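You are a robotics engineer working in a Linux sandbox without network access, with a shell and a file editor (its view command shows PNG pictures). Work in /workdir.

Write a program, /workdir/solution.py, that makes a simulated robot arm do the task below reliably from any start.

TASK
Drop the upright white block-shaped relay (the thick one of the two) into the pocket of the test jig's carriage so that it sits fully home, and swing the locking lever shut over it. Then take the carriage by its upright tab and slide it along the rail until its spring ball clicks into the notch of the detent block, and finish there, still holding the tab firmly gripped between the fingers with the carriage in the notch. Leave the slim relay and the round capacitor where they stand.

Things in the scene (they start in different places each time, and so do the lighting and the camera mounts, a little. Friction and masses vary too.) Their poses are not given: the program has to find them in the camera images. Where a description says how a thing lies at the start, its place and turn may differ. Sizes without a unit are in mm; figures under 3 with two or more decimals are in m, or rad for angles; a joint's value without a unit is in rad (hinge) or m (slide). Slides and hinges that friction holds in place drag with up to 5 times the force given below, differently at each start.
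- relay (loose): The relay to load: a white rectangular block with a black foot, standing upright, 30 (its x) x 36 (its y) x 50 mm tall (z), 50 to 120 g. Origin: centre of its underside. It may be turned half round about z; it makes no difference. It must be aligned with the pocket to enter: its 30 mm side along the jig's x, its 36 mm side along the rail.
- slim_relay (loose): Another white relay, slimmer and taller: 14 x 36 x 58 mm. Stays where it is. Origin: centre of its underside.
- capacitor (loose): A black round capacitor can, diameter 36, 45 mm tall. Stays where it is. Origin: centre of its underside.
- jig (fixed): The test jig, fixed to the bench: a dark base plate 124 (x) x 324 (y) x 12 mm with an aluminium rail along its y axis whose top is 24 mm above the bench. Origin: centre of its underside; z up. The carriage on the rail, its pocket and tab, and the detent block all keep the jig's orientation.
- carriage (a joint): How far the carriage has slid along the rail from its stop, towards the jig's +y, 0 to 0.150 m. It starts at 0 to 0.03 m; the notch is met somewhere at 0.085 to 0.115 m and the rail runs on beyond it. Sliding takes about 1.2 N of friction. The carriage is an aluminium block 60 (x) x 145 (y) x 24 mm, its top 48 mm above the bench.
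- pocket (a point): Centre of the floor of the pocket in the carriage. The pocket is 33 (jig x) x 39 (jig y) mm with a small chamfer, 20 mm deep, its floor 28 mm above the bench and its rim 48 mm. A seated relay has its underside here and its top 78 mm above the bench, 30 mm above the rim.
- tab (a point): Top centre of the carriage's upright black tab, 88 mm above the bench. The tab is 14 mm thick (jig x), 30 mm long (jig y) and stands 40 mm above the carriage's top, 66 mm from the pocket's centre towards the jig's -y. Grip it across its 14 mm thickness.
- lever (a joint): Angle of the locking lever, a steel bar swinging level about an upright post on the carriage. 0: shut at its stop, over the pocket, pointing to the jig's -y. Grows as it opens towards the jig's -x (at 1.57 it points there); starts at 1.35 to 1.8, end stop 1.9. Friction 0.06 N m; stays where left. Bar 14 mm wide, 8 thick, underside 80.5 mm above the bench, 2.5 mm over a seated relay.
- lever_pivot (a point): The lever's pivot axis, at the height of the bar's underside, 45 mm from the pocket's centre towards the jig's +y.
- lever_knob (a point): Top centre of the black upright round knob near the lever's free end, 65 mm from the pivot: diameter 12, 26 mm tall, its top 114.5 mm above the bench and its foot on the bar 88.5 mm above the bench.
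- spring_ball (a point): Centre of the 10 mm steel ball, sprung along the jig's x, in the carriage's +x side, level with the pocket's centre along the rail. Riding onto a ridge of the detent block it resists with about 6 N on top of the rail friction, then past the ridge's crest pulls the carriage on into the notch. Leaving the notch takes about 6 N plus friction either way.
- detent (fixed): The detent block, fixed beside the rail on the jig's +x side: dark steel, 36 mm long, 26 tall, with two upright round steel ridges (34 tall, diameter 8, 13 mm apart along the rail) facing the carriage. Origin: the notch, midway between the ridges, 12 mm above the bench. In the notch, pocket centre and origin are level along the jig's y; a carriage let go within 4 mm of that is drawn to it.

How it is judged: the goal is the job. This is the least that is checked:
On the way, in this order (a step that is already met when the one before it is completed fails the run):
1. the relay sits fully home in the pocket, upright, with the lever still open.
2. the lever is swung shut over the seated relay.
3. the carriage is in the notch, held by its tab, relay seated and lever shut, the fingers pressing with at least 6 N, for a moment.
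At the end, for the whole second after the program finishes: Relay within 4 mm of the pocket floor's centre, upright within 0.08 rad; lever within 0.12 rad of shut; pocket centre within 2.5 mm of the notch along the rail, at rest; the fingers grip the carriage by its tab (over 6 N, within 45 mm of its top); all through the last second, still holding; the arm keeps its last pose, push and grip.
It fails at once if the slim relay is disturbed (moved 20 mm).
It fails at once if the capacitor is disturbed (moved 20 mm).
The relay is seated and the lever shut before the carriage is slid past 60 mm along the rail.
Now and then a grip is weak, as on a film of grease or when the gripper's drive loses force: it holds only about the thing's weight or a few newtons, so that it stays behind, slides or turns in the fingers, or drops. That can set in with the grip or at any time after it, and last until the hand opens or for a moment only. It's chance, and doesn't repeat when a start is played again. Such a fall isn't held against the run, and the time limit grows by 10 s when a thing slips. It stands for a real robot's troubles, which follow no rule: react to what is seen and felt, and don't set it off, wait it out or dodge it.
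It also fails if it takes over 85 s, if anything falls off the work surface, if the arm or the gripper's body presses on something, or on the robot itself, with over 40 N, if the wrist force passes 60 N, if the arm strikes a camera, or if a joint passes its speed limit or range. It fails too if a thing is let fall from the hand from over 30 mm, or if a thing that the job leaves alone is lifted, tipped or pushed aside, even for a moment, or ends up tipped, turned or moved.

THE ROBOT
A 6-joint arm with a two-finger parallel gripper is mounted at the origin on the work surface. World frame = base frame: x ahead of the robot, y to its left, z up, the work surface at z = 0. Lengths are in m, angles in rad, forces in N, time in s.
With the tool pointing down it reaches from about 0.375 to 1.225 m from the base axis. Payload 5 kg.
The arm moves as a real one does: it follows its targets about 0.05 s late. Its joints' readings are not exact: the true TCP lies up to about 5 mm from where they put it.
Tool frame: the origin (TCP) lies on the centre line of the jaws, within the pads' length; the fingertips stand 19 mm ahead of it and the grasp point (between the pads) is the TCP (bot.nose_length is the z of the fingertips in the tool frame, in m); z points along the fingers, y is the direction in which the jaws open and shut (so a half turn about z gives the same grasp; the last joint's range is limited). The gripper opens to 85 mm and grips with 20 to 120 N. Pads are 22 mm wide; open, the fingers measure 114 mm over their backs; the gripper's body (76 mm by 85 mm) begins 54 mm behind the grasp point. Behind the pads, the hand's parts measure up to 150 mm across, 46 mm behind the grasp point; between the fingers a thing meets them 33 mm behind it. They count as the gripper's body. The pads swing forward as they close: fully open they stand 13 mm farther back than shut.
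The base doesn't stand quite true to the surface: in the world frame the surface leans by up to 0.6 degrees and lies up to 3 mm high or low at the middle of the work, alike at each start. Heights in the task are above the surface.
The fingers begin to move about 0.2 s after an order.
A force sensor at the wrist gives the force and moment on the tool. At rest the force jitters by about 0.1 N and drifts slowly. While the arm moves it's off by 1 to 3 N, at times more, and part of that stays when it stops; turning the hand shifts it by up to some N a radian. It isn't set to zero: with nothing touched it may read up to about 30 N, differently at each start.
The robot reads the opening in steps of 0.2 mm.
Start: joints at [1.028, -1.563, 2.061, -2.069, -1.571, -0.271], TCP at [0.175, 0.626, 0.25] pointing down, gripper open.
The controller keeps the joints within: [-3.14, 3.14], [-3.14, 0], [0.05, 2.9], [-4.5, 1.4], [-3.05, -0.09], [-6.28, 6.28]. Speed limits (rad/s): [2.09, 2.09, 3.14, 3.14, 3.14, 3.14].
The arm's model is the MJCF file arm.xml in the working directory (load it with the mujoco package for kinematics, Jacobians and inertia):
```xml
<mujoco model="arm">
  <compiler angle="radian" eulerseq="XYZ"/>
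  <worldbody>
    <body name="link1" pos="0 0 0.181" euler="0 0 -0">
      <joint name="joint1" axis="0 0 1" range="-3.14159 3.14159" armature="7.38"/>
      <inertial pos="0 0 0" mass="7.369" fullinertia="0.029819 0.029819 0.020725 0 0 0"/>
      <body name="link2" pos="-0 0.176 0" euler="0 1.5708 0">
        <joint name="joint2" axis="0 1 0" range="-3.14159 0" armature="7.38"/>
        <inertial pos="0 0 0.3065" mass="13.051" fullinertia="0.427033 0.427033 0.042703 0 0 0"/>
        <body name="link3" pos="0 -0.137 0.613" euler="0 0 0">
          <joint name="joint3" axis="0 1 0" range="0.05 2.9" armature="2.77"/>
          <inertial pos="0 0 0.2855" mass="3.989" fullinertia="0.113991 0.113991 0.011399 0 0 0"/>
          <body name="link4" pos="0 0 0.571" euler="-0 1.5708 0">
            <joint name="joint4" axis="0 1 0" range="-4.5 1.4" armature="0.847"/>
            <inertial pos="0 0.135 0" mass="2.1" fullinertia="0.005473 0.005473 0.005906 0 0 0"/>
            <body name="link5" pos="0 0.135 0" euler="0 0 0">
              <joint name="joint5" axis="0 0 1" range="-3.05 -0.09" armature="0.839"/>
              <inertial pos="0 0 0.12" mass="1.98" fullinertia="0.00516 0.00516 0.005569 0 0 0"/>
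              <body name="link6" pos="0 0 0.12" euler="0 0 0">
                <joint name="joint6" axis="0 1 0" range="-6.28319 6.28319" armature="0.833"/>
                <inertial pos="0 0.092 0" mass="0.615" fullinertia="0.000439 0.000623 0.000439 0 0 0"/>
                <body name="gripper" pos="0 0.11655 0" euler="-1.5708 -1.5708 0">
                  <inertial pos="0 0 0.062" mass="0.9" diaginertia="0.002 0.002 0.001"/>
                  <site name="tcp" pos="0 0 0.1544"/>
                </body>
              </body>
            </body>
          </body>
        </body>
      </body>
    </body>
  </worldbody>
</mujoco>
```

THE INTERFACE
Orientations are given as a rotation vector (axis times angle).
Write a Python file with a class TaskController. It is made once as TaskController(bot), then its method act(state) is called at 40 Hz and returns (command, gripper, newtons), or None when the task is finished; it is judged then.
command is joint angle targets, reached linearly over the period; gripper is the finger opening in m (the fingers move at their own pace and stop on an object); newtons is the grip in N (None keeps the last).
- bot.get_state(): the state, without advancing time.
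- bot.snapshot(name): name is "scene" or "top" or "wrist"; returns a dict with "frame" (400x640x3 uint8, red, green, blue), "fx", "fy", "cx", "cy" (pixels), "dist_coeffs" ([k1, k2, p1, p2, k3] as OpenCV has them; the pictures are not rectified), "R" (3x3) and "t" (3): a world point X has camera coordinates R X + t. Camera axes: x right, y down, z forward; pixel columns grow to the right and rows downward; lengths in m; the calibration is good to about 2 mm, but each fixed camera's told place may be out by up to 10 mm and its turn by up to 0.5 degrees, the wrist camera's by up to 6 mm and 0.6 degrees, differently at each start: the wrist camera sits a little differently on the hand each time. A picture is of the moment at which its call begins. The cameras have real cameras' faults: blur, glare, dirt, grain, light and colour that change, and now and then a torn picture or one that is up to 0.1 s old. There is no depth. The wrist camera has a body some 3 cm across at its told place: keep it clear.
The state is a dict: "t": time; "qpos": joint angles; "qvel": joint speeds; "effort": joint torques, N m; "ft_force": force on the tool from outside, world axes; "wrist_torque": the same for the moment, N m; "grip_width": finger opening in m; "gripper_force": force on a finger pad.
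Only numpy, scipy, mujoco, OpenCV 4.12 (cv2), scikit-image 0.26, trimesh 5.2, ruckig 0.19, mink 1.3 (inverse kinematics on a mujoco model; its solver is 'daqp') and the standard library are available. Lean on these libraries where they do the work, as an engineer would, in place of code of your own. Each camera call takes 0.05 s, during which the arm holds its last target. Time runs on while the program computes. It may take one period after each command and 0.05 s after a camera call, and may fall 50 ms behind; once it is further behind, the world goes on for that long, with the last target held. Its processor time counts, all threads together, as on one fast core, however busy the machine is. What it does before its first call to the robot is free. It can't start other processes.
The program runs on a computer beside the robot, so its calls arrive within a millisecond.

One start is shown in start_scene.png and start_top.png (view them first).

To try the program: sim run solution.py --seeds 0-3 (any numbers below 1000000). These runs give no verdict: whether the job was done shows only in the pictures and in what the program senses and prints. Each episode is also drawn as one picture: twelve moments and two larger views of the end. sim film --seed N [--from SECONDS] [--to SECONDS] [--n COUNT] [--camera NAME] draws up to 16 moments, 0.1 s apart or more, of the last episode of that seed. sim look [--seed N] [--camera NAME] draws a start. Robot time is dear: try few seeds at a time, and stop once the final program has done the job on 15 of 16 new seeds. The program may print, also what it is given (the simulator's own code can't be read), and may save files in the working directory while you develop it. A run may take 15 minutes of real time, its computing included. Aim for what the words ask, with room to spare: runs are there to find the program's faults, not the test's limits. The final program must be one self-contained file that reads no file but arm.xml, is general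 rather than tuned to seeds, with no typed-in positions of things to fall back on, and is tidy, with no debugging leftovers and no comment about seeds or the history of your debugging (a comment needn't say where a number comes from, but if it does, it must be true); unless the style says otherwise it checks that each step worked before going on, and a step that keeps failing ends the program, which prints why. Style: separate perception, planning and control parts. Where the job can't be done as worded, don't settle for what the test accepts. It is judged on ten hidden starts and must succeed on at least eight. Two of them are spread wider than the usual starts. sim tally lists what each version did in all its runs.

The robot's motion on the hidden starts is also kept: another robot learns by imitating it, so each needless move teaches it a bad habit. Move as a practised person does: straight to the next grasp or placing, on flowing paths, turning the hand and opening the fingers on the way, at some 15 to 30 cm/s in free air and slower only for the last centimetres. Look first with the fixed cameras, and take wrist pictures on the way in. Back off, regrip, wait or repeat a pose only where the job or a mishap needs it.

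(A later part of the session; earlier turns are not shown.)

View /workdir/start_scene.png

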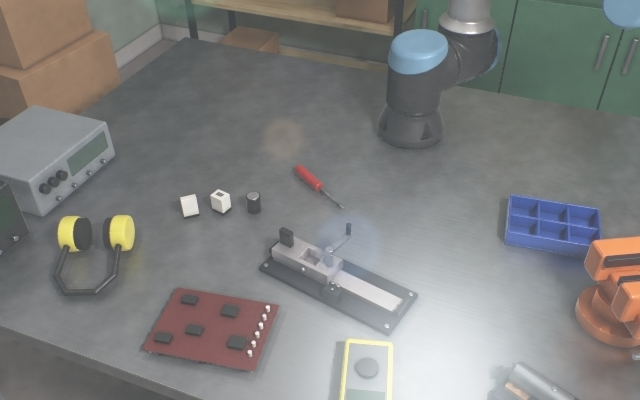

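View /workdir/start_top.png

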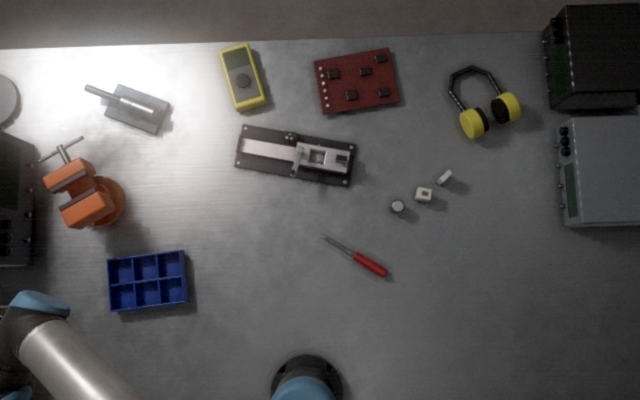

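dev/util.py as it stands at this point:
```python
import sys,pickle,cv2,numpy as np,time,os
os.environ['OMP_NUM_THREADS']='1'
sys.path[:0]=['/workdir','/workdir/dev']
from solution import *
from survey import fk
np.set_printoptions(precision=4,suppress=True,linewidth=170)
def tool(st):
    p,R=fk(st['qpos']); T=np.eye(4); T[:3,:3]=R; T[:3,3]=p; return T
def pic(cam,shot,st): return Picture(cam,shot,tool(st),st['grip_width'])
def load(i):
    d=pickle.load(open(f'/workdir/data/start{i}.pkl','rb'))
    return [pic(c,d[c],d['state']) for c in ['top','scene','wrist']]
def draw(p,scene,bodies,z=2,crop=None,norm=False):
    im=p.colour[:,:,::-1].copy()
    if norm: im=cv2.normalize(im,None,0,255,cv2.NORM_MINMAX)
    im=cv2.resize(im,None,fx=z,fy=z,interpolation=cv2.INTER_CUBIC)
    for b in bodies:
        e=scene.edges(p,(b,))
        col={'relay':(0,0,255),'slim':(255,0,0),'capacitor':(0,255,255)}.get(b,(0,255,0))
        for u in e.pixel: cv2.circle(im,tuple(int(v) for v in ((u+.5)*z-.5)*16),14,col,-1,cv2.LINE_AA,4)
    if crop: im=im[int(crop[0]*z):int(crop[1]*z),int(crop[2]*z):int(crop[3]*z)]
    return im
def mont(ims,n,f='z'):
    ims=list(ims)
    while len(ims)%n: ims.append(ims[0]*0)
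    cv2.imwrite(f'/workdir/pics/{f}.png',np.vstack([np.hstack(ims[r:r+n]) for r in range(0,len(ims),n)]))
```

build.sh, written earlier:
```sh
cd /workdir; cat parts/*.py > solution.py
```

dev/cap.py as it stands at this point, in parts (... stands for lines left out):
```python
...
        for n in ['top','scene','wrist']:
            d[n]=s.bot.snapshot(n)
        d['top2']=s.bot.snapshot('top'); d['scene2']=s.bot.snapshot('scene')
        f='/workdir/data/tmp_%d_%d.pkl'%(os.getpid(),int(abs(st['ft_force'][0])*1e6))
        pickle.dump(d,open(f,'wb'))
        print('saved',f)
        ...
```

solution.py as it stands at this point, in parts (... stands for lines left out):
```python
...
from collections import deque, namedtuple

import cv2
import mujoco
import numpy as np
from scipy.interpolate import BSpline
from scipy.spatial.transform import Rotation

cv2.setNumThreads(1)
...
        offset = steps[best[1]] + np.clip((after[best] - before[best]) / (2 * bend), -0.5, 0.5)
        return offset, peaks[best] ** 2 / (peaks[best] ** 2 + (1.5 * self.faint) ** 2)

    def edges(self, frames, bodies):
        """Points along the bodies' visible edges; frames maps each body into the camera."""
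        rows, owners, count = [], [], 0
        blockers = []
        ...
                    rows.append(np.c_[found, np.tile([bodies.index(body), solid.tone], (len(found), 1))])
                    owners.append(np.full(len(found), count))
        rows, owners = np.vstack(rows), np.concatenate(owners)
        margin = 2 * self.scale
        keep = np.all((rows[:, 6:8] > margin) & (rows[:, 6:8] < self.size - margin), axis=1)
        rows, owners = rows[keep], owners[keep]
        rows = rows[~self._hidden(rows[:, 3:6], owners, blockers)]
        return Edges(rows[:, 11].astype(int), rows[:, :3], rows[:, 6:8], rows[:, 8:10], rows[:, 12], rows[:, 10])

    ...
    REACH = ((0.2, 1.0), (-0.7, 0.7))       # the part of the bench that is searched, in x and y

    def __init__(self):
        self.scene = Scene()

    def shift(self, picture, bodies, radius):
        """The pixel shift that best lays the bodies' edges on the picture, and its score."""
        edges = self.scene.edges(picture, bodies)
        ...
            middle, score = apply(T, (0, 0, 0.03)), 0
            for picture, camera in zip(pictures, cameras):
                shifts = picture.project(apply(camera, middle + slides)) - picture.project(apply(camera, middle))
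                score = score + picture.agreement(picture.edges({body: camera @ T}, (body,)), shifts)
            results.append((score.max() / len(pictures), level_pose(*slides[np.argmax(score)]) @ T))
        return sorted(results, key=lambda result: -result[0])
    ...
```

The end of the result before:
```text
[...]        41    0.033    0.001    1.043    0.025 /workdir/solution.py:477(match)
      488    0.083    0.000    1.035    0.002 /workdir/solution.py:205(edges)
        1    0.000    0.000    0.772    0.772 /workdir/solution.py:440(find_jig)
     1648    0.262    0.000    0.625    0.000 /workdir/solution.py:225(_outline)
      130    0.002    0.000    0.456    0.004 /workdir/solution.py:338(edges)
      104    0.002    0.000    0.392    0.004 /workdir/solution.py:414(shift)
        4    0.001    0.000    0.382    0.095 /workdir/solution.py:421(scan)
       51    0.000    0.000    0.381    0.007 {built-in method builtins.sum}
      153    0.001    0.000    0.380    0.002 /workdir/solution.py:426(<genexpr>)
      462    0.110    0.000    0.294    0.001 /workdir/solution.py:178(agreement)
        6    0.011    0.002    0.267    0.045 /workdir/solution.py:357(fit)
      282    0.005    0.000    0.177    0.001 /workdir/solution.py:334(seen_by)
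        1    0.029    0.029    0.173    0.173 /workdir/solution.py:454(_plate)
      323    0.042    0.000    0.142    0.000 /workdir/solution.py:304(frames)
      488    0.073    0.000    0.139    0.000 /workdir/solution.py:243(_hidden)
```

```bash
cd /workdir; export OMP_NUM_THREADS=1; python - <<'E'
p='parts/2_percep.py'; s=open(p).read()
s=s.replace('''    def edges(self, frames, bodies):
        """Points along the bodies' visible edges; frames maps each body into the camera."""''','''    def edges(self, frames, bodies, crop=True):
        """Points along the bodies' visible edges; frames maps each body into the camera."""''')
s=s.replace('''        margin = 2 * self.scale
        keep = np.all((rows[:, 6:8] > margin) & (rows[:, 6:8] < self.size - margin), axis=1)
        rows, owners = rows[keep], owners[keep]
''','''        if crop:
            keep = np.all((rows[:, 6:8] > 2 * self.scale) & (rows[:, 6:8] < self.size - 2 * self.scale), axis=1)
            rows, owners = rows[keep], owners[keep]
''')
open(p,'w').write(s)
p='parts/3_eyes.py'; s=open(p).read()
s=s.replace("picture.edges({body: camera @ T}, (body,)), shifts","picture.edges({body: camera @ T}, (body,), crop=False), shifts")
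s+='''
    def travelled(self, tool):
        """Allow for the change in the joint readings' error since the last wrist picture."""
        self.scene.loosen('drift', 0.0001 + 0.003 * np.linalg.norm(tool[:3, 3] - self.last_place))
        self.last_place = tool[:3, 3]

    def see_relay(self, picture, radius):
        """Refine the place of the relay on the bench, up to radius from where it is thought to be."""
        scene = self.scene
        self.travelled(picture.tool)
        shift = {}
        if radius:
            frames = scene.frames()
            T = inverse(frames['bench']) @ frames['relay']
            score, found = self.match([picture], 'relay', [turned(T, yaw) for yaw in (0, -0.15, 0.15, np.pi / 2)],
                                      grid(radius, 0.0015))[0]
            camera = scene.camera(picture) @ frames['bench']
            scene.relay_rest = turned(scene.relay_rest, yaw_of(found @ inverse(T)))
            scene.loosen('relay', [0.001, 0.001, 0, 0, 0, 0.05])
            shift['relay'] = picture.project(apply(camera @ found, RELAY_MIDDLE)) - picture.project(apply(camera @ T, RELAY_MIDDLE))
        return scene.fit(picture, ('relay',), shift)['relay']

    def see_jig(self, picture, radius, also=()):
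        self.travelled(picture.tool)
        shift = self.shift(picture, JIG, radius)[0]
        return self.scene.fit(picture, JIG + also, dict.fromkeys(JIG, shift))


'''
s=s.replace("        self.scene = Scene()\n","        self.scene = Scene()\n        self.last_place = WORK_CENTRE\n")
open(p,'w').write(s)
p='parts/0_head.py'; s=open(p).read()
s=s.replace("import mujoco","import mink\nimport mujoco").replace("from scipy.interpolate import BSpline\n","")
open(p,'w').write(s)
E
cat > parts/4_plan.py <<'E'
# ======================================================================== planning
# A hand pose is (x, y, z, yaw, pitch, roll) of the TCP. With pitch and roll zero the fingers
# point down, and yaw is the heading of the side that carries the wrist camera.

DOWN = np.diag([1.0, -1.0, -1.0])
FAST, MEDIUM, SLOW = 0.28, 0.15, 0.06       # m/s
TURN_LENGTH = 0.16                          # a radian of turning takes as long as this many m
GRASP_HEIGHT = 0.046                        # of the TCP above the relay's underside


def tool_pose(hand):
    T = np.eye(4)
    T[:3, :3] = Rotation.from_euler('ZYX', hand[3:]).as_matrix() @ DOWN
    T[:3, 3] = hand[:3]
    return T


def hand_pose(tool, near_yaw):
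    yaw, pitch, roll = Rotation.from_matrix(tool[:3, :3] @ DOWN).as_euler('ZYX')
    return np.r_[tool[:3, 3], near_yaw + wrap(yaw - near_yaw), pitch, roll]


def hand_at(frame, point, yaw, near_yaw):
    """The hand pointing down on a point of a frame, with its yaw given in that frame."""
    return hand_pose(frame @ tool_pose(np.r_[point, yaw, 0, 0]), near_yaw)


def raised(hand, height):
    return hand + (0, 0, height, 0, 0, 0)


def at_height(hand, z):
    return raised(hand, z - hand[2])


def path(start, legs, blend=0.4):
    """Hand poses, one a period, along legs of (pose, speed), rounded off over blend seconds."""
    poses = np.array([start] + [hand for hand, _ in legs])
    lengths = np.linalg.norm(np.diff(poses, axis=0) * np.repeat([1, TURN_LENGTH], 3), axis=1)
    times = np.r_[0, np.cumsum(lengths / [speed for _, speed in legs] + 1e-6)]
    window = np.hanning(int(blend / PERIOD) + 2)[1:-1]
    ticks = np.arange(2 - len(window), times[-1] / PERIOD + len(window)) * PERIOD
    return np.transpose([np.convolve(np.interp(ticks, times, column), window / window.sum(), 'valid')
                         for column in poses.T])


def crossing(start, end, speed=FAST):
    """Legs from one pose to another, bowed outward where a straight line passes too near the base."""
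    share = np.linspace(0, 1, 21)[1:, None]
    poses = start + share * (end - start)
    radius = np.hypot(poses[:, 0], poses[:, 1])
    ends = np.hypot(*start[:2]), np.hypot(*end[:2])
    arc = ends[0] + share[:, 0] * (ends[1] - ends[0])
    bow = np.clip(np.max((min(0.43, *ends) - radius[:-1]) / (arc - radius + 1e-9)[:-1]), 0, 1)
    poses[:, :2] *= (1 + bow * (arc / radius - 1))[:, None]
    return [(hand, speed) for hand in poses]


def toward(start, end, distance):
    """The pose that lies some level distance along the way from start to end (at most half way)."""
    return start + (end - start) * min(0.5, distance / (np.hypot(*(end - start)[:2]) + 1e-9))


def relay_grasp(scene, near_yaw):
    """The hand across the relay's 30 mm side, the way round that is nearer to a yaw."""
    relay = scene.frames()['relay']
    options = [hand_at(relay, (0, 0, GRASP_HEIGHT), yaw, near_yaw) for yaw in (np.pi / 2, -np.pi / 2)]
    return min(options, key=lambda hand: abs(hand[3] - near_yaw))


def relay_in_pocket(scene, tool, height, near_yaw):
    """The hand pose that holds the relay square with the pocket, some height above its floor."""
    frames = scene.frames(tool)
    held = inverse(frames['relay']) @ tool
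    options = [hand_pose(frames['carriage'] @ level_pose(z=POCKET_FLOOR + height, yaw=yaw) @ held, near_yaw)
               for yaw in (0, np.pi)]
    return min(options, key=lambda hand: abs(hand[3] - near_yaw))


def knob_grasp(scene, angle, near_yaw):
    """The hand on the knob, with the lever at an angle; the jaws shut along the knob's way."""
    lever = scene.frames()['carriage'] @ level_pose(y=PIVOT_Y, yaw=-angle)
    return hand_at(lever, (0, -KNOB_RADIUS, KNOB_TOP + 0.001), np.pi / 2, near_yaw)


def tab_grasp(scene, near_yaw):
    return hand_at(scene.frames()['carriage'], (0, TAB_Y, TAB_TOP - 0.004), np.pi / 2, near_yaw)


E
cat > parts/5_ctrl.py <<'E'
# ======================================================================== control

class Arm:
    """Turns hand poses into joint targets and keeps track of what the arm feels.

    The methods that take time are generators, which yield once a period.
    """
    SPEED_LIMITS = 0.8 * np.array([2.09, 2.09, 3.14, 3.14, 3.14, 3.14])

    def __init__(self):
        model = mujoco.MjModel.from_xml_path('arm.xml')
        self.wanted, self.measured = mink.Configuration(model), mink.Configuration(model)
        self.task = mink.FrameTask('tcp', 'site', position_cost=1.0, orientation_cost=0.3)
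        self.limits = [mink.ConfigurationLimit(model)]
        self.state = self.hand = self.joints = None
        self.opening, self.newtons = 0.085, 40.0
        self.forces, self.places, self.widths = deque(maxlen=6), deque(maxlen=5), deque(maxlen=4)
        self.zero = np.zeros(3)

    def sense(self, state):
        self.state = state
        self.measured.update(state['qpos'])
        self.tool = self.measured.get_transform_frame_to_world('tcp', 'site').as_matrix()
        self.width = state['grip_width']
        self.forces.append(state['ft_force'])
        self.places.append(self.tool[:3, 3])
        self.widths.append(self.width)
        if self.joints is None:
            self.joints, self.hand = state['qpos'].copy(), hand_pose(self.tool, 0)
            self.tare()

    def tare(self):
        self.zero = np.mean(self.forces, axis=0)

    @property
    def force(self):
        return (self.forces[-1] + self.forces[-2 if len(self.forces) > 1 else -1]) / 2 - self.zero

    def aim(self, hand):
        self.hand = np.array(hand)
        self.task.set_target(mink.SE3.from_matrix(tool_pose(hand)))
        self.wanted.update(self.joints)
        for _ in range(2):
            self.wanted.integrate_inplace(mink.solve_ik(self.wanted, [self.task], 1.0, 'daqp', limits=self.limits), 1.0)
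        step = self.wanted.q - self.joints
        self.joints = self.joints + step / max(1.0, np.max(np.abs(step) / (self.SPEED_LIMITS * PERIOD)))

    def move(self, legs, blend=0.4, watch=None):
        for hand in path(self.hand, legs, blend):
            self.aim(hand)
            yield
            if watch:
                watch()

    def settle(self):
        """Wait until even a picture that is 0.1 s old shows the hand where it is now."""
        while np.ptp(self.places, axis=0).max() > 0.0004:
            yield

    def give_way(self, axes, deadband=3.0, gain=0.0015):
        """A step that eases the force along the given axes (rows)."""
        force = np.asarray(axes) @ self.force
        excess = force - np.clip(force, -deadband, deadband)
        return np.r_[np.clip(gain * excess, -0.03, 0.03) * PERIOD @ axes, 0, 0, 0]

    def grip(self, newtons):
        self.opening, self.newtons = 0.0, newtons
        yield

    def await_grip(self, axes):
        """Let the hand centre itself on the thing while the fingers shut."""
        firm = 0
        for _ in range(60):
            self.aim(self.hand + self.give_way(axes))
            yield
            firm = firm + 1 if self.state['gripper_force'] > 0.6 * self.newtons and np.ptp(self.widths) < 0.0005 else 0
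            if firm >= 2:
                return

    def await_release(self, width):
        for _ in range(60):
            if self.width > width:
                return
            yield


class TaskController:
    def __init__(self, bot):
        self.bot, self.arm, self.eyes = bot, Arm(), Eyes()
        self.scene = self.eyes.scene
        self.steps = self.job()

    def act(self, state):
        self.arm.sense(state)
        try:
            next(self.steps)
        except StopIteration:
            return None
        except StepFailed as why:
            print(f'Giving up: {why}')
            return None
        return self.arm.joints, self.arm.opening, self.arm.newtons

    def picture(self, camera='wrist', **options):
        self.arm.sense(self.bot.get_state())
        return Picture(camera, self.bot.snapshot(camera), self.arm.tool, self.arm.width, **options)

    def note(self, *a):
        pass

    def job(self):
        arm, eyes, scene = self.arm, self.eyes, self.scene
        fixed = [self.picture('scene'), self.picture('top')]
        self.note('jig', eyes.find_jig(fixed), 'relay', eyes.find_relay(fixed, scene['jig']), eyes.find_neighbours(fixed))
        self.note('cal', eyes.calibrate(self.picture(brightest=True)))
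        place_yaw = scene['jig'][2] + np.pi / 2
        grasp = relay_grasp(scene, (arm.hand[3] + place_yaw) / 2)
        look = raised(grasp, 0.07)
        arm.opening = 0.048
        over = at_height(toward(look, arm.hand, 0.06), 0.165); over[3:] = look[3:]
        yield from arm.move(crossing(arm.hand, over) + [(look, MEDIUM)], 0.6)
        yield from arm.settle()
        picture = self.picture()
        self.note('relay look', eyes.calibrate(picture), eyes.see_relay(picture, 0.03))
        arm.tare()
        grasp = relay_grasp(scene, arm.hand[3])
        yield from arm.move([(raised(grasp, 0.04), MEDIUM), (grasp, 0.1)])
        yield from arm.grip(40)
        yield from arm.settle()
        self.note('at relay', eyes.see_relay(self.picture(), 0), (inverse(arm.tool) @ scene.frames()['relay'])[:3, 3])
        yield from arm.await_grip(arm.tool[:3, 1:2].T)
        held = inverse(arm.tool) @ scene.frames()['relay']
        square = np.round(held[:3, :3])
        held[:3, :3], held[1, 3] = square, 0
        scene.put_relay('tool', held, [0.0007, 0.0003, 0.001, 0.003, 0.01, 0.003])
        self.note('gripped', arm.width, arm.state['gripper_force'], arm.force)
        look = relay_in_pocket(scene, arm.tool, 0.06, place_yaw)
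        top = at_height(arm.hand, 0.12)
        a = at_height(toward(top, look, 0.04), 0.16)
        b = at_height(toward(look, top, 0.02), 0.16)
        yield from arm.move([(raised(arm.hand, 0.015), 0.1), (top, FAST), (a, FAST)] + crossing(a, b) + [(look, MEDIUM)], 0.5)
        yield from arm.settle()
        before = scene.frames()['carriage'][:3, 3]
        self.note('pocket look', eyes.see_jig(self.picture(), 36, ('relay',)), scene['relay'], scene.frames()['carriage'][:3, 3] - before)
        arm.tare()
        home = relay_in_pocket(scene, arm.tool, 0, place_yaw)
        yield from arm.move([(raised(home, 0.035), 0.12), (raised(home, 0.024), SLOW)])
        yield from arm.settle()
        before = scene.frames()['carriage'][:3, 3]
        self.note('pocket look2', eyes.see_jig(self.picture(), 6, ('relay',)), scene['relay'], scene.frames()['carriage'][:3, 3] - before)
        arm.tare()
        axes = scene.frames()['carriage'][:3, :3].T
        for _ in range(200):
            push = arm.force[2]
            speed = 0.015 * np.clip(1 - push / 8, -1, 1)
            arm.aim(raised(arm.hand, -speed * PERIOD) + arm.give_way(axes[:2], 2))
            yield
            if push > 6 and arm.hand[2] - home[2] < 0.005:
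                break
        self.note('pressed', arm.hand - home, arm.force)
        arm.opening = 0.042
        yield from arm.await_release(0.034)
        scene.put_relay('carriage', level_pose(z=POCKET_FLOOR), [0.001, 0.001, 0.002, 0.02, 0.02, 0.04])
        scene.loosen('slide', 0.001)
        knob = knob_grasp(scene, scene['lever'], arm.hand[3] - scene['lever'])
        clear = at_height(arm.hand, knob[2] + 0.028)
        def narrow():
            if arm.hand[2] > home[2] + 0.035:
                arm.opening = 0.030
        yield from arm.move([(clear, 0.2), (at_height(knob, clear[2]), FAST), (knob, 0.1)], watch=narrow)
        yield from arm.grip(50)
        yield from arm.settle()
        arm.tare()
        self.note('at knob', eyes.see_jig(self.picture(), 6, ('relay',)), scene['relay'], knob_grasp(scene, scene['lever'], knob[3]) - knob)
        yield from arm.await_grip(arm.tool[:3, 1:2].T)
        self.note('gripped', arm.width, arm.state['gripper_force'], arm.force)
        start = scene['lever']
        offset = arm.hand - knob_grasp(scene, start, knob[3])
        legs = [(knob_grasp(scene, a, knob[3] + start - a) + offset * (0, 0, 1, 0, 0, 0), 0.25) for a in np.linspace(start, 0.07, 30)[1:]]
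        yield from arm.move(legs, 0.25)
        self.note('swung', arm.force)
        for a in np.arange(0.07, -0.06, -0.003):
            arm.aim(knob_grasp(scene, a, arm.hand[3]))
            yield
            if -arm.force @ axes[0] > 10:
                break
        self.note('stop', a, arm.force)
        arm.opening = 0.030
        yield
        scene.reset('lever', 0.0, 0.1)
        scene.loosen('slide', 0.003)
        yield from arm.await_release(0.02)
        self.note('shut', eyes.see_jig(self.picture(), 9), scene['lever'], scene['slide'], scene['notch'])
        tab = tab_grasp(scene, arm.hand[3])
        yield from arm.move([(at_height(tab, arm.hand[2]), MEDIUM), (tab, 0.1)])
        yield from arm.grip(60)
        yield from arm.settle()
        arm.tare()
        self.note('at tab', eyes.see_jig(self.picture(), 6), scene['lever'], scene['slide'], scene['notch'])
        yield from arm.await_grip(axes[:1])
        self.note('gripped', arm.width, arm.state['gripper_force'], arm.force)
        rail = np.r_[scene.frames()['carriage'][:3, 1], 0, 0, 0]
        goal = arm.hand + rail * (scene['notch'] - scene['slide'])
        self.goal = goal
        ease = np.zeros(6)
        for hand in path(arm.hand, [(goal - 0.018 * rail, 0.12), (goal + 0.0015 * rail, 0.015)]):
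            ease += arm.give_way(axes[::2], 4)
            arm.aim(hand + ease)
            yield
        yield from arm.settle()
        scene.reset('slide', scene['notch'], 0.003)
        self.note('notch', eyes.see_jig(self.picture(), 6), scene['lever'], scene['slide'], scene['notch'], ease, arm.force)
E
cat > dev/wrap.py <<'E'

# ---- dev logging
import pickle as _pk, os as _os, copy as _copy, time as _time
np.set_printoptions(precision=4,suppress=True,linewidth=200,legacy='1.25')
_Base=TaskController
def _f(v):
    if isinstance(v,dict): return '{'+' '.join('%s=%s'%(k,_f(x)) for k,x in v.items())+'}'
    if isinstance(v,(float,np.floating)): return '%.4f'%v
    return str(v)
class _Bot:
    def __init__(s,bot,o): s.b,s.o=bot,o
    def get_state(s): return s.b.get_state()
    def snapshot(s,n):
        st=s.b.get_state(); r=s.b.snapshot(n)
        s.o.shots.append(dict(cam=n,shot=r,st=st,before=_copy.deepcopy(s.o.eyes.scene.__dict__))); return r
class TaskController(_Base):
    def __init__(s,bot):
        s.shots=[]; s.log=[]; s.notes=[]; s.nb=0
        super().__init__(_Bot(bot,s))
    def note(s,*a):
        t=s.bot.get_state()['t']; s.notes.append((t,a[0])); print('%.2f'%t,*map(_f,a))
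    def act(s,st):
        try: r=super().act(st)
        except Exception:
            import traceback; traceback.print_exc(file=__import__('sys').stdout); r=None
        while s.nb<len(s.shots): s.shots[s.nb]['after']=_copy.deepcopy(s.eyes.scene.__dict__); s.nb+=1
        s.log.append(dict(st,hand=s.arm.hand.copy(),tool=s.arm.tool,force=s.arm.force,opening=s.arm.opening))
        if r is None:
            f='/workdir/data/tmp_%d_%d.pkl'%(_os.getpid(),int(abs(st['ft_force'][0])*1e6))
            _pk.dump(dict(shots=s.shots,log=s.log,notes=s.notes,goal=getattr(s,'goal',None)),open(f,'wb')); print('saved',f)
        return r
E
cat > dev/run.sh <<'E'
cd /workdir; sh dev/build.sh; cat solution.py dev/wrap.py $2 > dev_run.py
sim run dev_run.py --seeds $1 > /tmp/o.txt
python - <<'P'
import re,os
s=None
for l in open('/tmp/o.txt'):
    m=re.match(r'seed (\d+)',l)
    if m: s=m[1]
    m=re.search(r'saved (\S+)',l)
    if m: os.rename(m[1],f'/workdir/data/run{s}.pkl')
    else: print(l,end='')
P
E
sh dev/run.sh 3
```

```text
seed 3: ran (24.73 s, 0.48 s of it while the program computed)
  peaks (forces smoothed over 0.04 s; joint_speed as a share of its limit): {'wrist_N': 25.86, 'joint_speed': 0.55}
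  printed:
    0.48 jig 0.9057 relay 0.5453 {slim=0.0980 capacitor=0.0731}
    0.53 cal {pad=0.8187 other_pad=0.9173}
    4.88 relay look {pad=0.5045 other_pad=0.9559} 0.9330
    6.01 at relay 0.8486 [0.0001 0.0008 0.0449]
    6.36 gripped 0.0293 39.4505 [-0.0963  0.2862  4.4898]
    9.13 pocket look {jig=0.7702 carriage=0.7270 lever=0.7287 detent=0.8903 relay=0.8579} [-0.0003 -0.0001 -0.0001  0.0001 -0.0038 -0.0003] [-0.0006 -0.0019  0.0028]
    9.96 pocket look2 {jig=0.8246 carriage=0.6587 lever=0.6881 detent=0.8373 relay=0.8536} [-0.0004 -0.0001 -0.     -0.     -0.0038 -0.0003] [0.     0.0001 0.0001]
    14.96 pressed [-0.002  -0.0001  0.0173  0.     -0.     -0.    ] [-4.8318 -1.6229 18.8949]
    17.13 at knob {jig=0.8129 carriage=0.4513 lever=0.6166 detent=0.0000 relay=0.4496} [ 0.0009 -0.0005  0.0002  0.0017  0.0039  0.0083] [ 0.0005 -0.0002 -0.0002 -0.0024  0.0011  0.0001]
    17.48 gripped 0.0099 53.5604 [-2.7499 -1.0047  4.1082]
    18.68 swung [-4.823  -1.5273  5.9466]
    19.41 stop -0.0140 [-11.7473  -4.2398  12.3256]
    19.76 shut {jig=0.5772 carriage=0.6370 lever=0.6244 detent=0.8924} -0.0009 0.0293 0.0978
    20.86 at tab {jig=0.7915 carriage=0.5374 lever=0.4596 detent=0.0000} 0.0005 0.0293 0.0978
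    21.18 gripped 0.0128 61.7513 [-1.108   0.8303  4.6952]
    23.33 notch {jig=0.7445 carriage=0.4552 lever=0.5362 detent=0.1167} 0.0009 0.0986 0.0978 [-0. -0.  0.  0.  0.  0.] [  2.5529 -10.7823  -1.8662]
seed 3 drawn, picture: /workdir/pics/film_22_3.png
1 run
```

View /workdir/pics/film_22_3.png

```bash
cd /workdir; export OMP_NUM_THREADS=1; cat > dev/show.py <<'E'
from util import *
d=pickle.load(open(f'data/run{sys.argv[1]}.pkl','rb')); ims=[]
for s in d['shots']:
    if s['cam']!='wrist' and len(sys.argv)<3: continue
    S=Scene(); S.__dict__.update(s['after']); p=pic(s['cam'],s['shot'],s['st'])
    im=draw(p,S,JIG+PADS+('relay',),1); cv2.putText(im,'%.2f'%s['st']['t'],(5,20),0,.7,(0,255,255),2); ims.append(im)
mont(ims,3)
E
cat > dev/trace.py <<'E'
from util import *
d=pickle.load(open(f'data/run{sys.argv[1]}.pkl','rb')); a,b=map(float,sys.argv[2:4]); k=int(sys.argv[4]) if len(sys.argv)>4 else 1
L=[l for l in d['log'] if a<=l['t']<=b]
for l in L[::k]: print('%.3f'%l['t'],((l['hand'][:3]-L[0]['hand'][:3])*1e3).round(1),((l['tool'][:3,3]-l['hand'][:3])*1e3).round(2),l['force'].round(1),(l['wrist_torque']-L[0]['wrist_torque']).round(2),'%.1f %.1f'%(l['grip_width']*1e3,l['gripper_force']))
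E
python dev/show.py 3; python dev/trace.py 3 9.9 11.3; python dev/trace.py 3 5.8 6.7
```

View /workdir/pics/z.png

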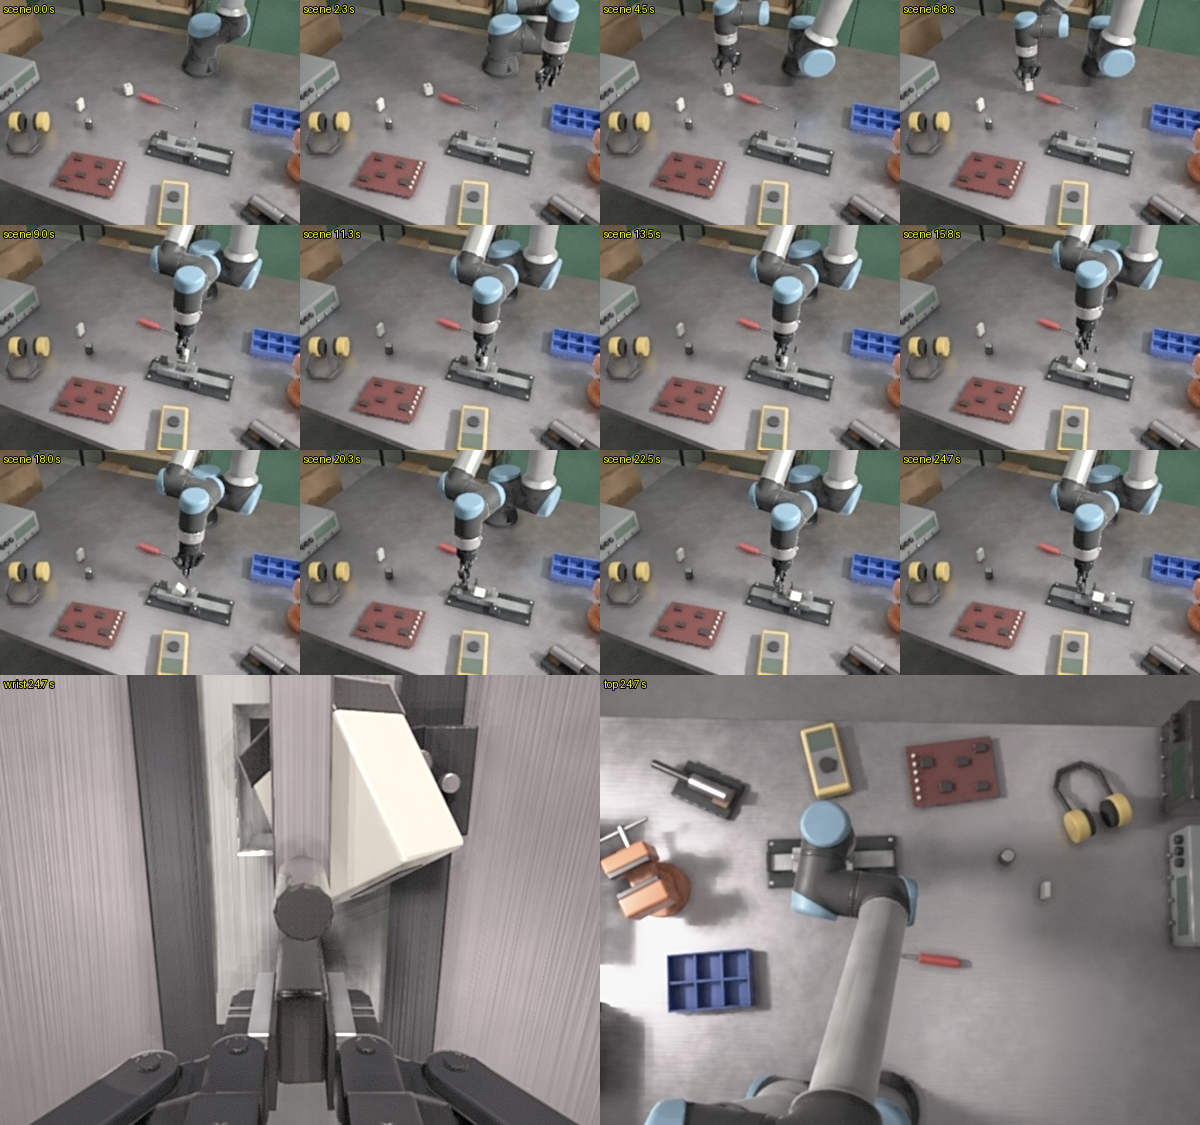

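```text
9.908 [0. 0. 0.] [-0.13  0.02  0.2 ] [0.1 0.1 0.2] [0. 0. 0.] 29.3 39.5
9.983 [ 0.   0.  -0.4] [-0.06 -0.    0.61] [ 0.  -0.1  0.3] [ 0.    0.01 -0.01] 29.3 39.5
10.008 [ 0.   0.  -0.7] [-0.04  0.01  0.86] [ 0.  -0.1  0.3] [-0.   -0.02 -0.01] 29.3 39.5
10.033 [ 0.   0.  -1.1] [-0.01  0.    0.98] [0.  0.2 0.2] [-0.   -0.01 -0.01] 29.3 39.5
10.058 [ 0.   0.  -1.5] [0.01 0.01 1.04] [-0.1  0.4  0.1] [-0.   -0.03 -0.01] 29.3 39.5
10.083 [ 0.   0.  -1.8] [-0.02  0.01  1.04] [-0.   0.3 -0. ] [ 0.01 -0.02 -0.01] 29.3 39.5
10.108 [ 0.   0.  -2.2] [-0.01 -0.01  1.05] [ 0.   0.3 -0.2] [ 0.01 -0.01 -0.01] 29.3 39.5
10.133 [ 0.   0.  -2.6] [-0.02  0.    1.05] [-0.1  0.2  0.1] [ 0.01 -0.02 -0.01] 29.3 39.5
10.158 [ 0.   0.  -2.9] [-0.05  0.02  1.03] [-0.1  0.1  0. ] [-0.01 -0.02 -0.01] 29.3 39.5
10.183 [ 0.   0.  -3.3] [-0.06  0.    1.  ] [ 0.   0.1 -0.1] [ 0.01 -0.02 -0.01] 29.3 39.5
10.208 [ 0.   0.  -3.7] [-0.02  0.01  1.02] [0.  0.1 0.1] [ 0.   -0.03 -0.01] 29.3 39.5
10.233 [ 0.   0.  -4.1] [-0.05  0.    1.01] [ 0.1 -0.2  0.1] [-0.   -0.02 -0.01] 29.3 39.5
10.258 [ 0.   0.  -4.4] [-0.06  0.02  0.98] [ 0.1 -0.4  0.2] [ 0.01 -0.01 -0.01] 29.3 39.5
10.283 [ 0.   0.  -4.8] [-0.04  0.01  0.97] [ 0.1 -0.4  0.3] [ 0.   -0.01 -0.  ] 29.3 39.5
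10.308 [ 0.   0.  -5.2] [-0.06  0.01  0.98] [-0.2 -0.4  0.2] [ 0.01 -0.01 -0.  ] 29.3 39.5
10.333 [ 0.   0.  -5.5] [-0.04 -0.01  0.98] [-0.2 -0.2  0.1] [ 0.   -0.01 -0.02] 29.3 39.5
10.358 [ 0.   0.  -5.9] [-0.07  0.02  0.97] [-0.1 -0.2  0. ] [-0.01 -0.02 -0.  ] 29.3 39.5
10.383 [ 0.   0.  -6.3] [-0.06  0.02  0.99] [-0.1  0.   0.1] [-0.01 -0.03 -0.01] 29.3 39.5
10.408 [ 0.   0.  -6.4] [-0.04 -0.    0.79] [-1.4 -0.8  4.8] [-0.29  0.73  0.03] 29.3 40.8
10.433 [-0.  -0.  -6.2] [ 0.23 -0.06  0.46] [-3.1 -1.2 12.1] [0.14 0.95 0.04] 29.3 41.4
10.458 [-0.1 -0.  -5.9] [ 0.51 -0.07  0.09] [-3.4 -0.4 15.2] [0.34 0.88 0.04] 29.3 41.5
10.483 [-0.1 -0.  -5.6] [ 0.59 -0.06 -0.11] [-2.3  0.4 13.4] [0.54 0.38 0.01] 29.3 41.0
10.508 [-0.1 -0.  -5.6] [ 0.57 -0.02  0.02] [-0.3  1.1  8.3] [ 0.46 -0.3  -0.02] 29.3 40.2
10.533 [-0.1 -0.  -5.8] [ 0.44 -0.    0.35] [0.6 0.7 3.8] [ 0.05 -0.14 -0.02] 29.3 39.8
10.558 [-0.1 -0.  -6.1] [ 0.33 -0.02  0.67] [0.3 0.2 1.9] [ 0.01 -0.08 -0.01] 29.3 39.7
10.583 [-0.1 -0.  -6.4] [ 0.27 -0.03  0.83] [ 0.4 -0.   2.7] [-0.06 -0.16 -0.02] 29.3 39.8
10.608 [-0.1 -0.  -6.4] [ 0.3  -0.06  0.82] [-0.5 -0.9  6.3] [-0.22  0.51  0.02] 29.3 40.6
10.633 [-0.1 -0.  -6.3] [ 0.39 -0.09  0.54] [-2.4 -1.3 11.1] [-0.11  0.85  0.04] 29.3 41.1
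10.658 [-0.1 -0.  -6. ] [ 0.5  -0.12  0.2 ] [-2.8 -0.9 13.9] [0.12 0.69 0.03] 29.3 41.4
10.683 [-0.1 -0.  -5.8] [ 0.59 -0.1   0.07] [-1.8 -0.1 12.6] [0.36 0.36 0.01] 29.3 41.0
10.708 [-0.1 -0.  -5.8] [ 0.57 -0.04  0.15] [-0.1  0.8  8.4] [ 0.44 -0.28 -0.03] 29.3 40.3
10.733 [-0.1 -0.  -5.9] [ 0.49 -0.03  0.41] [0.9 0.7 4.6] [ 0.13 -0.19 -0.01] 29.3 40.0
10.758 [-0.1 -0.  -6.2] [ 0.4  -0.02  0.68] [0.7 0.2 2.8] [ 0.04 -0.19 -0.02] 29.3 39.9
10.783 [-0.1 -0.  -6.4] [ 0.35 -0.02  0.84] [ 0.5 -0.1  3.6] [-0.03 -0.2  -0.03] 29.3 39.9
10.808 [-0.1 -0.  -6.4] [ 0.39 -0.05  0.81] [-0.4 -0.6  6.9] [-0.16  0.39  0.  ] 29.3 40.6
10.833 [-0.2 -0.  -6.3] [ 0.48 -0.08  0.53] [-2.5 -1.2 11.6] [-0.27  1.11  0.06] 29.3 41.3
10.858 [-0.2 -0.  -6. ] [ 0.53 -0.09  0.19] [-2.9 -1.1 13.9] [0.08 0.67 0.03] 29.3 41.4
10.883 [-0.2 -0.  -5.8] [ 0.6  -0.1   0.06] [-1.5 -0.2 12.1] [ 0.3  0.3 -0. ] 29.3 40.9
10.908 [-0.2 -0.  -5.8] [ 0.58 -0.07  0.18] [0.2 0.5 8. ] [ 0.39 -0.34 -0.03] 29.3 40.2
10.933 [-0.2 -0.  -6. ] [ 0.5  -0.04  0.46] [1.  0.5 4.5] [ 0.09 -0.22 -0.01] 29.3 40.0
10.958 [-0.2 -0.  -6.2] [ 0.4  -0.04  0.7 ] [0.6 0.1 3.3] [ 0.03 -0.22 -0.02] 29.3 39.9
10.983 [-0.2 -0.  -6.4] [ 0.36 -0.05  0.82] [ 0.6 -0.2  4.1] [-0.04 -0.19 -0.02] 29.3 40.0
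11.008 [-0.2 -0.  -6.4] [ 0.38 -0.04  0.76] [-0.2 -0.7  7.2] [-0.19  0.37  0.03] 29.3 40.7
11.033 [-0.2 -0.  -6.2] [ 0.46 -0.09  0.5 ] [-2.2 -1.3 11.4] [-0.24  1.03  0.06] 29.3 41.2
11.058 [-0.3 -0.  -6. ] [ 0.6  -0.12  0.17] [-3.9 -1.5 14.2] [-0.14  1.3   0.07] 29.3 41.4
11.083 [-0.3 -0.  -5.7] [ 0.61 -0.11 -0.03] [-3.5 -0.9 13.1] [0.06 0.87 0.06] 29.3 41.2
11.108 [-0.3 -0.  -5.7] [ 0.56 -0.09  0.07] [-1.4 -0.   8.7] [ 0.25  0.01 -0.  ] 29.3 40.3
11.133 [-0.3 -0.  -5.9] [ 0.44 -0.05  0.35] [0.3 0.3 4.3] [ 0.06 -0.18 -0.01] 29.3 39.9
11.158 [-0.3 -0.  -6.1] [ 0.36 -0.06  0.69] [0.6 0.1 2.1] [ 0.   -0.12 -0.01] 29.3 39.8
11.183 [-0.3 -0.  -6.4] [ 0.29 -0.03  0.86] [ 0.5 -0.   2.9] [-0.08 -0.18 -0.01] 29.3 39.9
11.208 [-0.3 -0.  -6.4] [ 0.32 -0.04  0.81] [-0.3 -0.7  6.5] [-0.25  0.44  0.03] 29.3 40.6
11.233 [-0.3 -0.  -6.3] [ 0.39 -0.1   0.55] [-1.9 -1.4 11.3] [-0.13  0.74  0.04] 29.3 41.1
11.258 [-0.4 -0.  -6. ] [ 0.55 -0.13  0.22] [-3.2 -1.4 14.3] [-0.05  1.21  0.07] 29.3 41.5
11.283 [-0.4 -0.  -5.7] [ 0.59 -0.13 -0.04] [-3.3 -0.8 13.6] [0.14 0.9  0.05] 29.3 41.3
5.808 [0. 0. 0.] [-0.12  0.16  1.02] [ 0.  -0.2 -0.5] [0. 0. 0.] 48.0 0.0
5.833 [ 0.   0.  -0.1] [-0.12  0.16  0.53] [ 0.1 -0.1 -0.5] [ 0.   -0.01 -0.01] 48.0 0.0
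5.858 [ 0.   0.  -0.1] [-0.09  0.13  0.24] [ 0.1 -0.1 -0.4] [ 0.01  0.01 -0.02] 48.0 0.0
5.883 [ 0.   0.  -0.2] [-0.09  0.14  0.  ] [-0.   0.1 -0.2] [ 0.02  0.01 -0.02] 48.0 0.0
5.908 [ 0.   0.  -0.2] [-0.07  0.12 -0.1 ] [-0.1  0.2 -0.1] [-0.    0.02 -0.02] 48.0 0.0
5.933 [ 0.   0.  -0.2] [-0.05  0.07 -0.12] [ 0.   0.1 -0. ] [ 0.    0.   -0.01] 48.0 0.0
5.958 [ 0.   0.  -0.2] [-0.06  0.09 -0.13] [-0.  -0.1  0.1] [-0.    0.   -0.01] 48.0 0.0
6.033 [ 0.   0.  -0.2] [-0.02  0.01 -0.04] [ 0.  -0.   0.2] [-0.    0.01 -0.01] 48.0 0.0
6.058 [ 0.   0.  -0.2] [-0.02  0.02 -0.04] [-0.  -0.1  0.3] [-0.01  0.01 -0.02] 48.0 0.0
6.083 [ 0.   0.  -0.2] [-0.    0.03 -0.04] [-0.1 -0.1  0.1] [ 0.01  0.02 -0.02] 48.0 0.0
6.108 [ 0.   0.  -0.2] [-0.   -0.01  0.  ] [-0.1 -0.   0.1] [ 0.01  0.02 -0.  ] 48.0 0.0
6.133 [ 0.   0.  -0.2] [ 0.   -0.02  0.  ] [0.  0.  0.2] [ 0.01  0.01 -0.02] 45.5 0.0
6.158 [ 0.   0.  -0.2] [-0.01 -0.01 -0.01] [ 0.1 -0.1  0. ] [ 0.   -0.   -0.01] 42.1 0.0
6.183 [ 0.   0.  -0.2] [-0.   -0.   -0.01] [ 0.2 -0.1 -0. ] [ 0.01 -0.01 -0.01] 38.4 0.0
6.208 [ 0.   0.  -0.2] [ 0.01 -0.   -0.01] [ 0.1 -0.1  0.1] [-0.01  0.   -0.01] 34.7 0.0
6.233 [ 0.   0.  -0.2] [-0.   -0.01  0.01] [ 0.5 -0.5  0.6] [-0.27 -0.37 -0.01] 30.9 1.0
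6.258 [ 0.   0.  -0.2] [ 0.06 -0.12  0.1 ] [ 1.1 -0.4  3.8] [ 0.06 -0.05 -0.  ] 29.3 39.4
6.283 [ 0.   0.  -0.2] [ 0.13 -0.22  0.18] [0.6 0.3 5.1] [ 0.27  0.15 -0.01] 29.3 39.3
6.308 [ 0.   0.  -0.2] [ 0.13 -0.2   0.17] [-0.1  0.5  4.1] [ 0.19  0.11 -0.02] 29.3 39.5
6.333 [ 0.   0.  -0.2] [ 0.13 -0.22  0.17] [-0.2  0.3  4.5] [0.18 0.11 0.  ] 29.3 39.5
6.358 [ 0.  -0.  -0.2] [ 0.13 -0.22  0.17] [-0.1  0.3  4.5] [0.19 0.1  0.  ] 29.3 39.5
6.383 [ 0.  -0.  -0.1] [ 0.13 -0.22  0.15] [-0.   0.3  4.6] [ 0.18  0.1  -0.01] 29.3 39.4
6.408 [ 0.  -0.  -0.1] [ 0.12 -0.21  0.07] [0.1 0.4 4.4] [ 0.14  0.05 -0.02] 29.3 39.4
6.433 [ 0.  -0.   0.1] [ 0.11 -0.19 -0.07] [0.3 0.2 3.6] [ 0.   -0.02 -0.01] 29.3 39.2
6.458 [ 0.  -0.   0.3] [ 0.12 -0.18 -0.29] [ 0.4 -0.3  1.8] [-0.08 -0.07 -0.02] 29.3 39.4
6.483 [ 0.  -0.   0.8] [ 0.05 -0.09 -0.67] [ 0.2 -0.2 -0.1] [ 0.01  0.   -0.01] 29.3 39.5
6.508 [ 0.  -0.   1.3] [-0.   -0.02 -1.15] [ 0.  -0.  -0.7] [ 0.    0.01 -0.01] 29.3 39.5
6.533 [ 0.  -0.   2.2] [-0.03  0.03 -1.72] [-0.1  0.  -0.8] [ 0.02  0.01 -0.03] 29.3 39.5
6.558 [ 0.  -0.   3.3] [-0.06  0.08 -2.46] [-0.1  0.1 -0.9] [ 0.01  0.01 -0.02] 29.3 39.5
6.583 [ 0.  -0.   4.8] [-0.08  0.11 -3.35] [-0.   0.1 -1. ] [ 0.01  0.01 -0.02] 29.3 39.5
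6.608 [ 0.  -0.   6.8] [-0.1   0.14 -4.42] [ 0.1  0.2 -1. ] [ 0.   -0.   -0.01] 29.3 39.5
6.633 [ 0.  -0.   9.2] [-0.11  0.16 -5.64] [ 0.5  0.4 -1.2] [-0.    0.01 -0.02] 29.3 39.5
6.658 [ 0.  -0.  12.2] [-0.15  0.2  -7.05] [ 0.4  0.9 -1.7] [ 0.   -0.   -0.01] 29.3 39.5
6.683 [ 0.  -0.  15.7] [-0.17  0.23 -8.54] [-0.   0.9 -2. ] [ 0.    0.01 -0.02] 29.3 39.5
```

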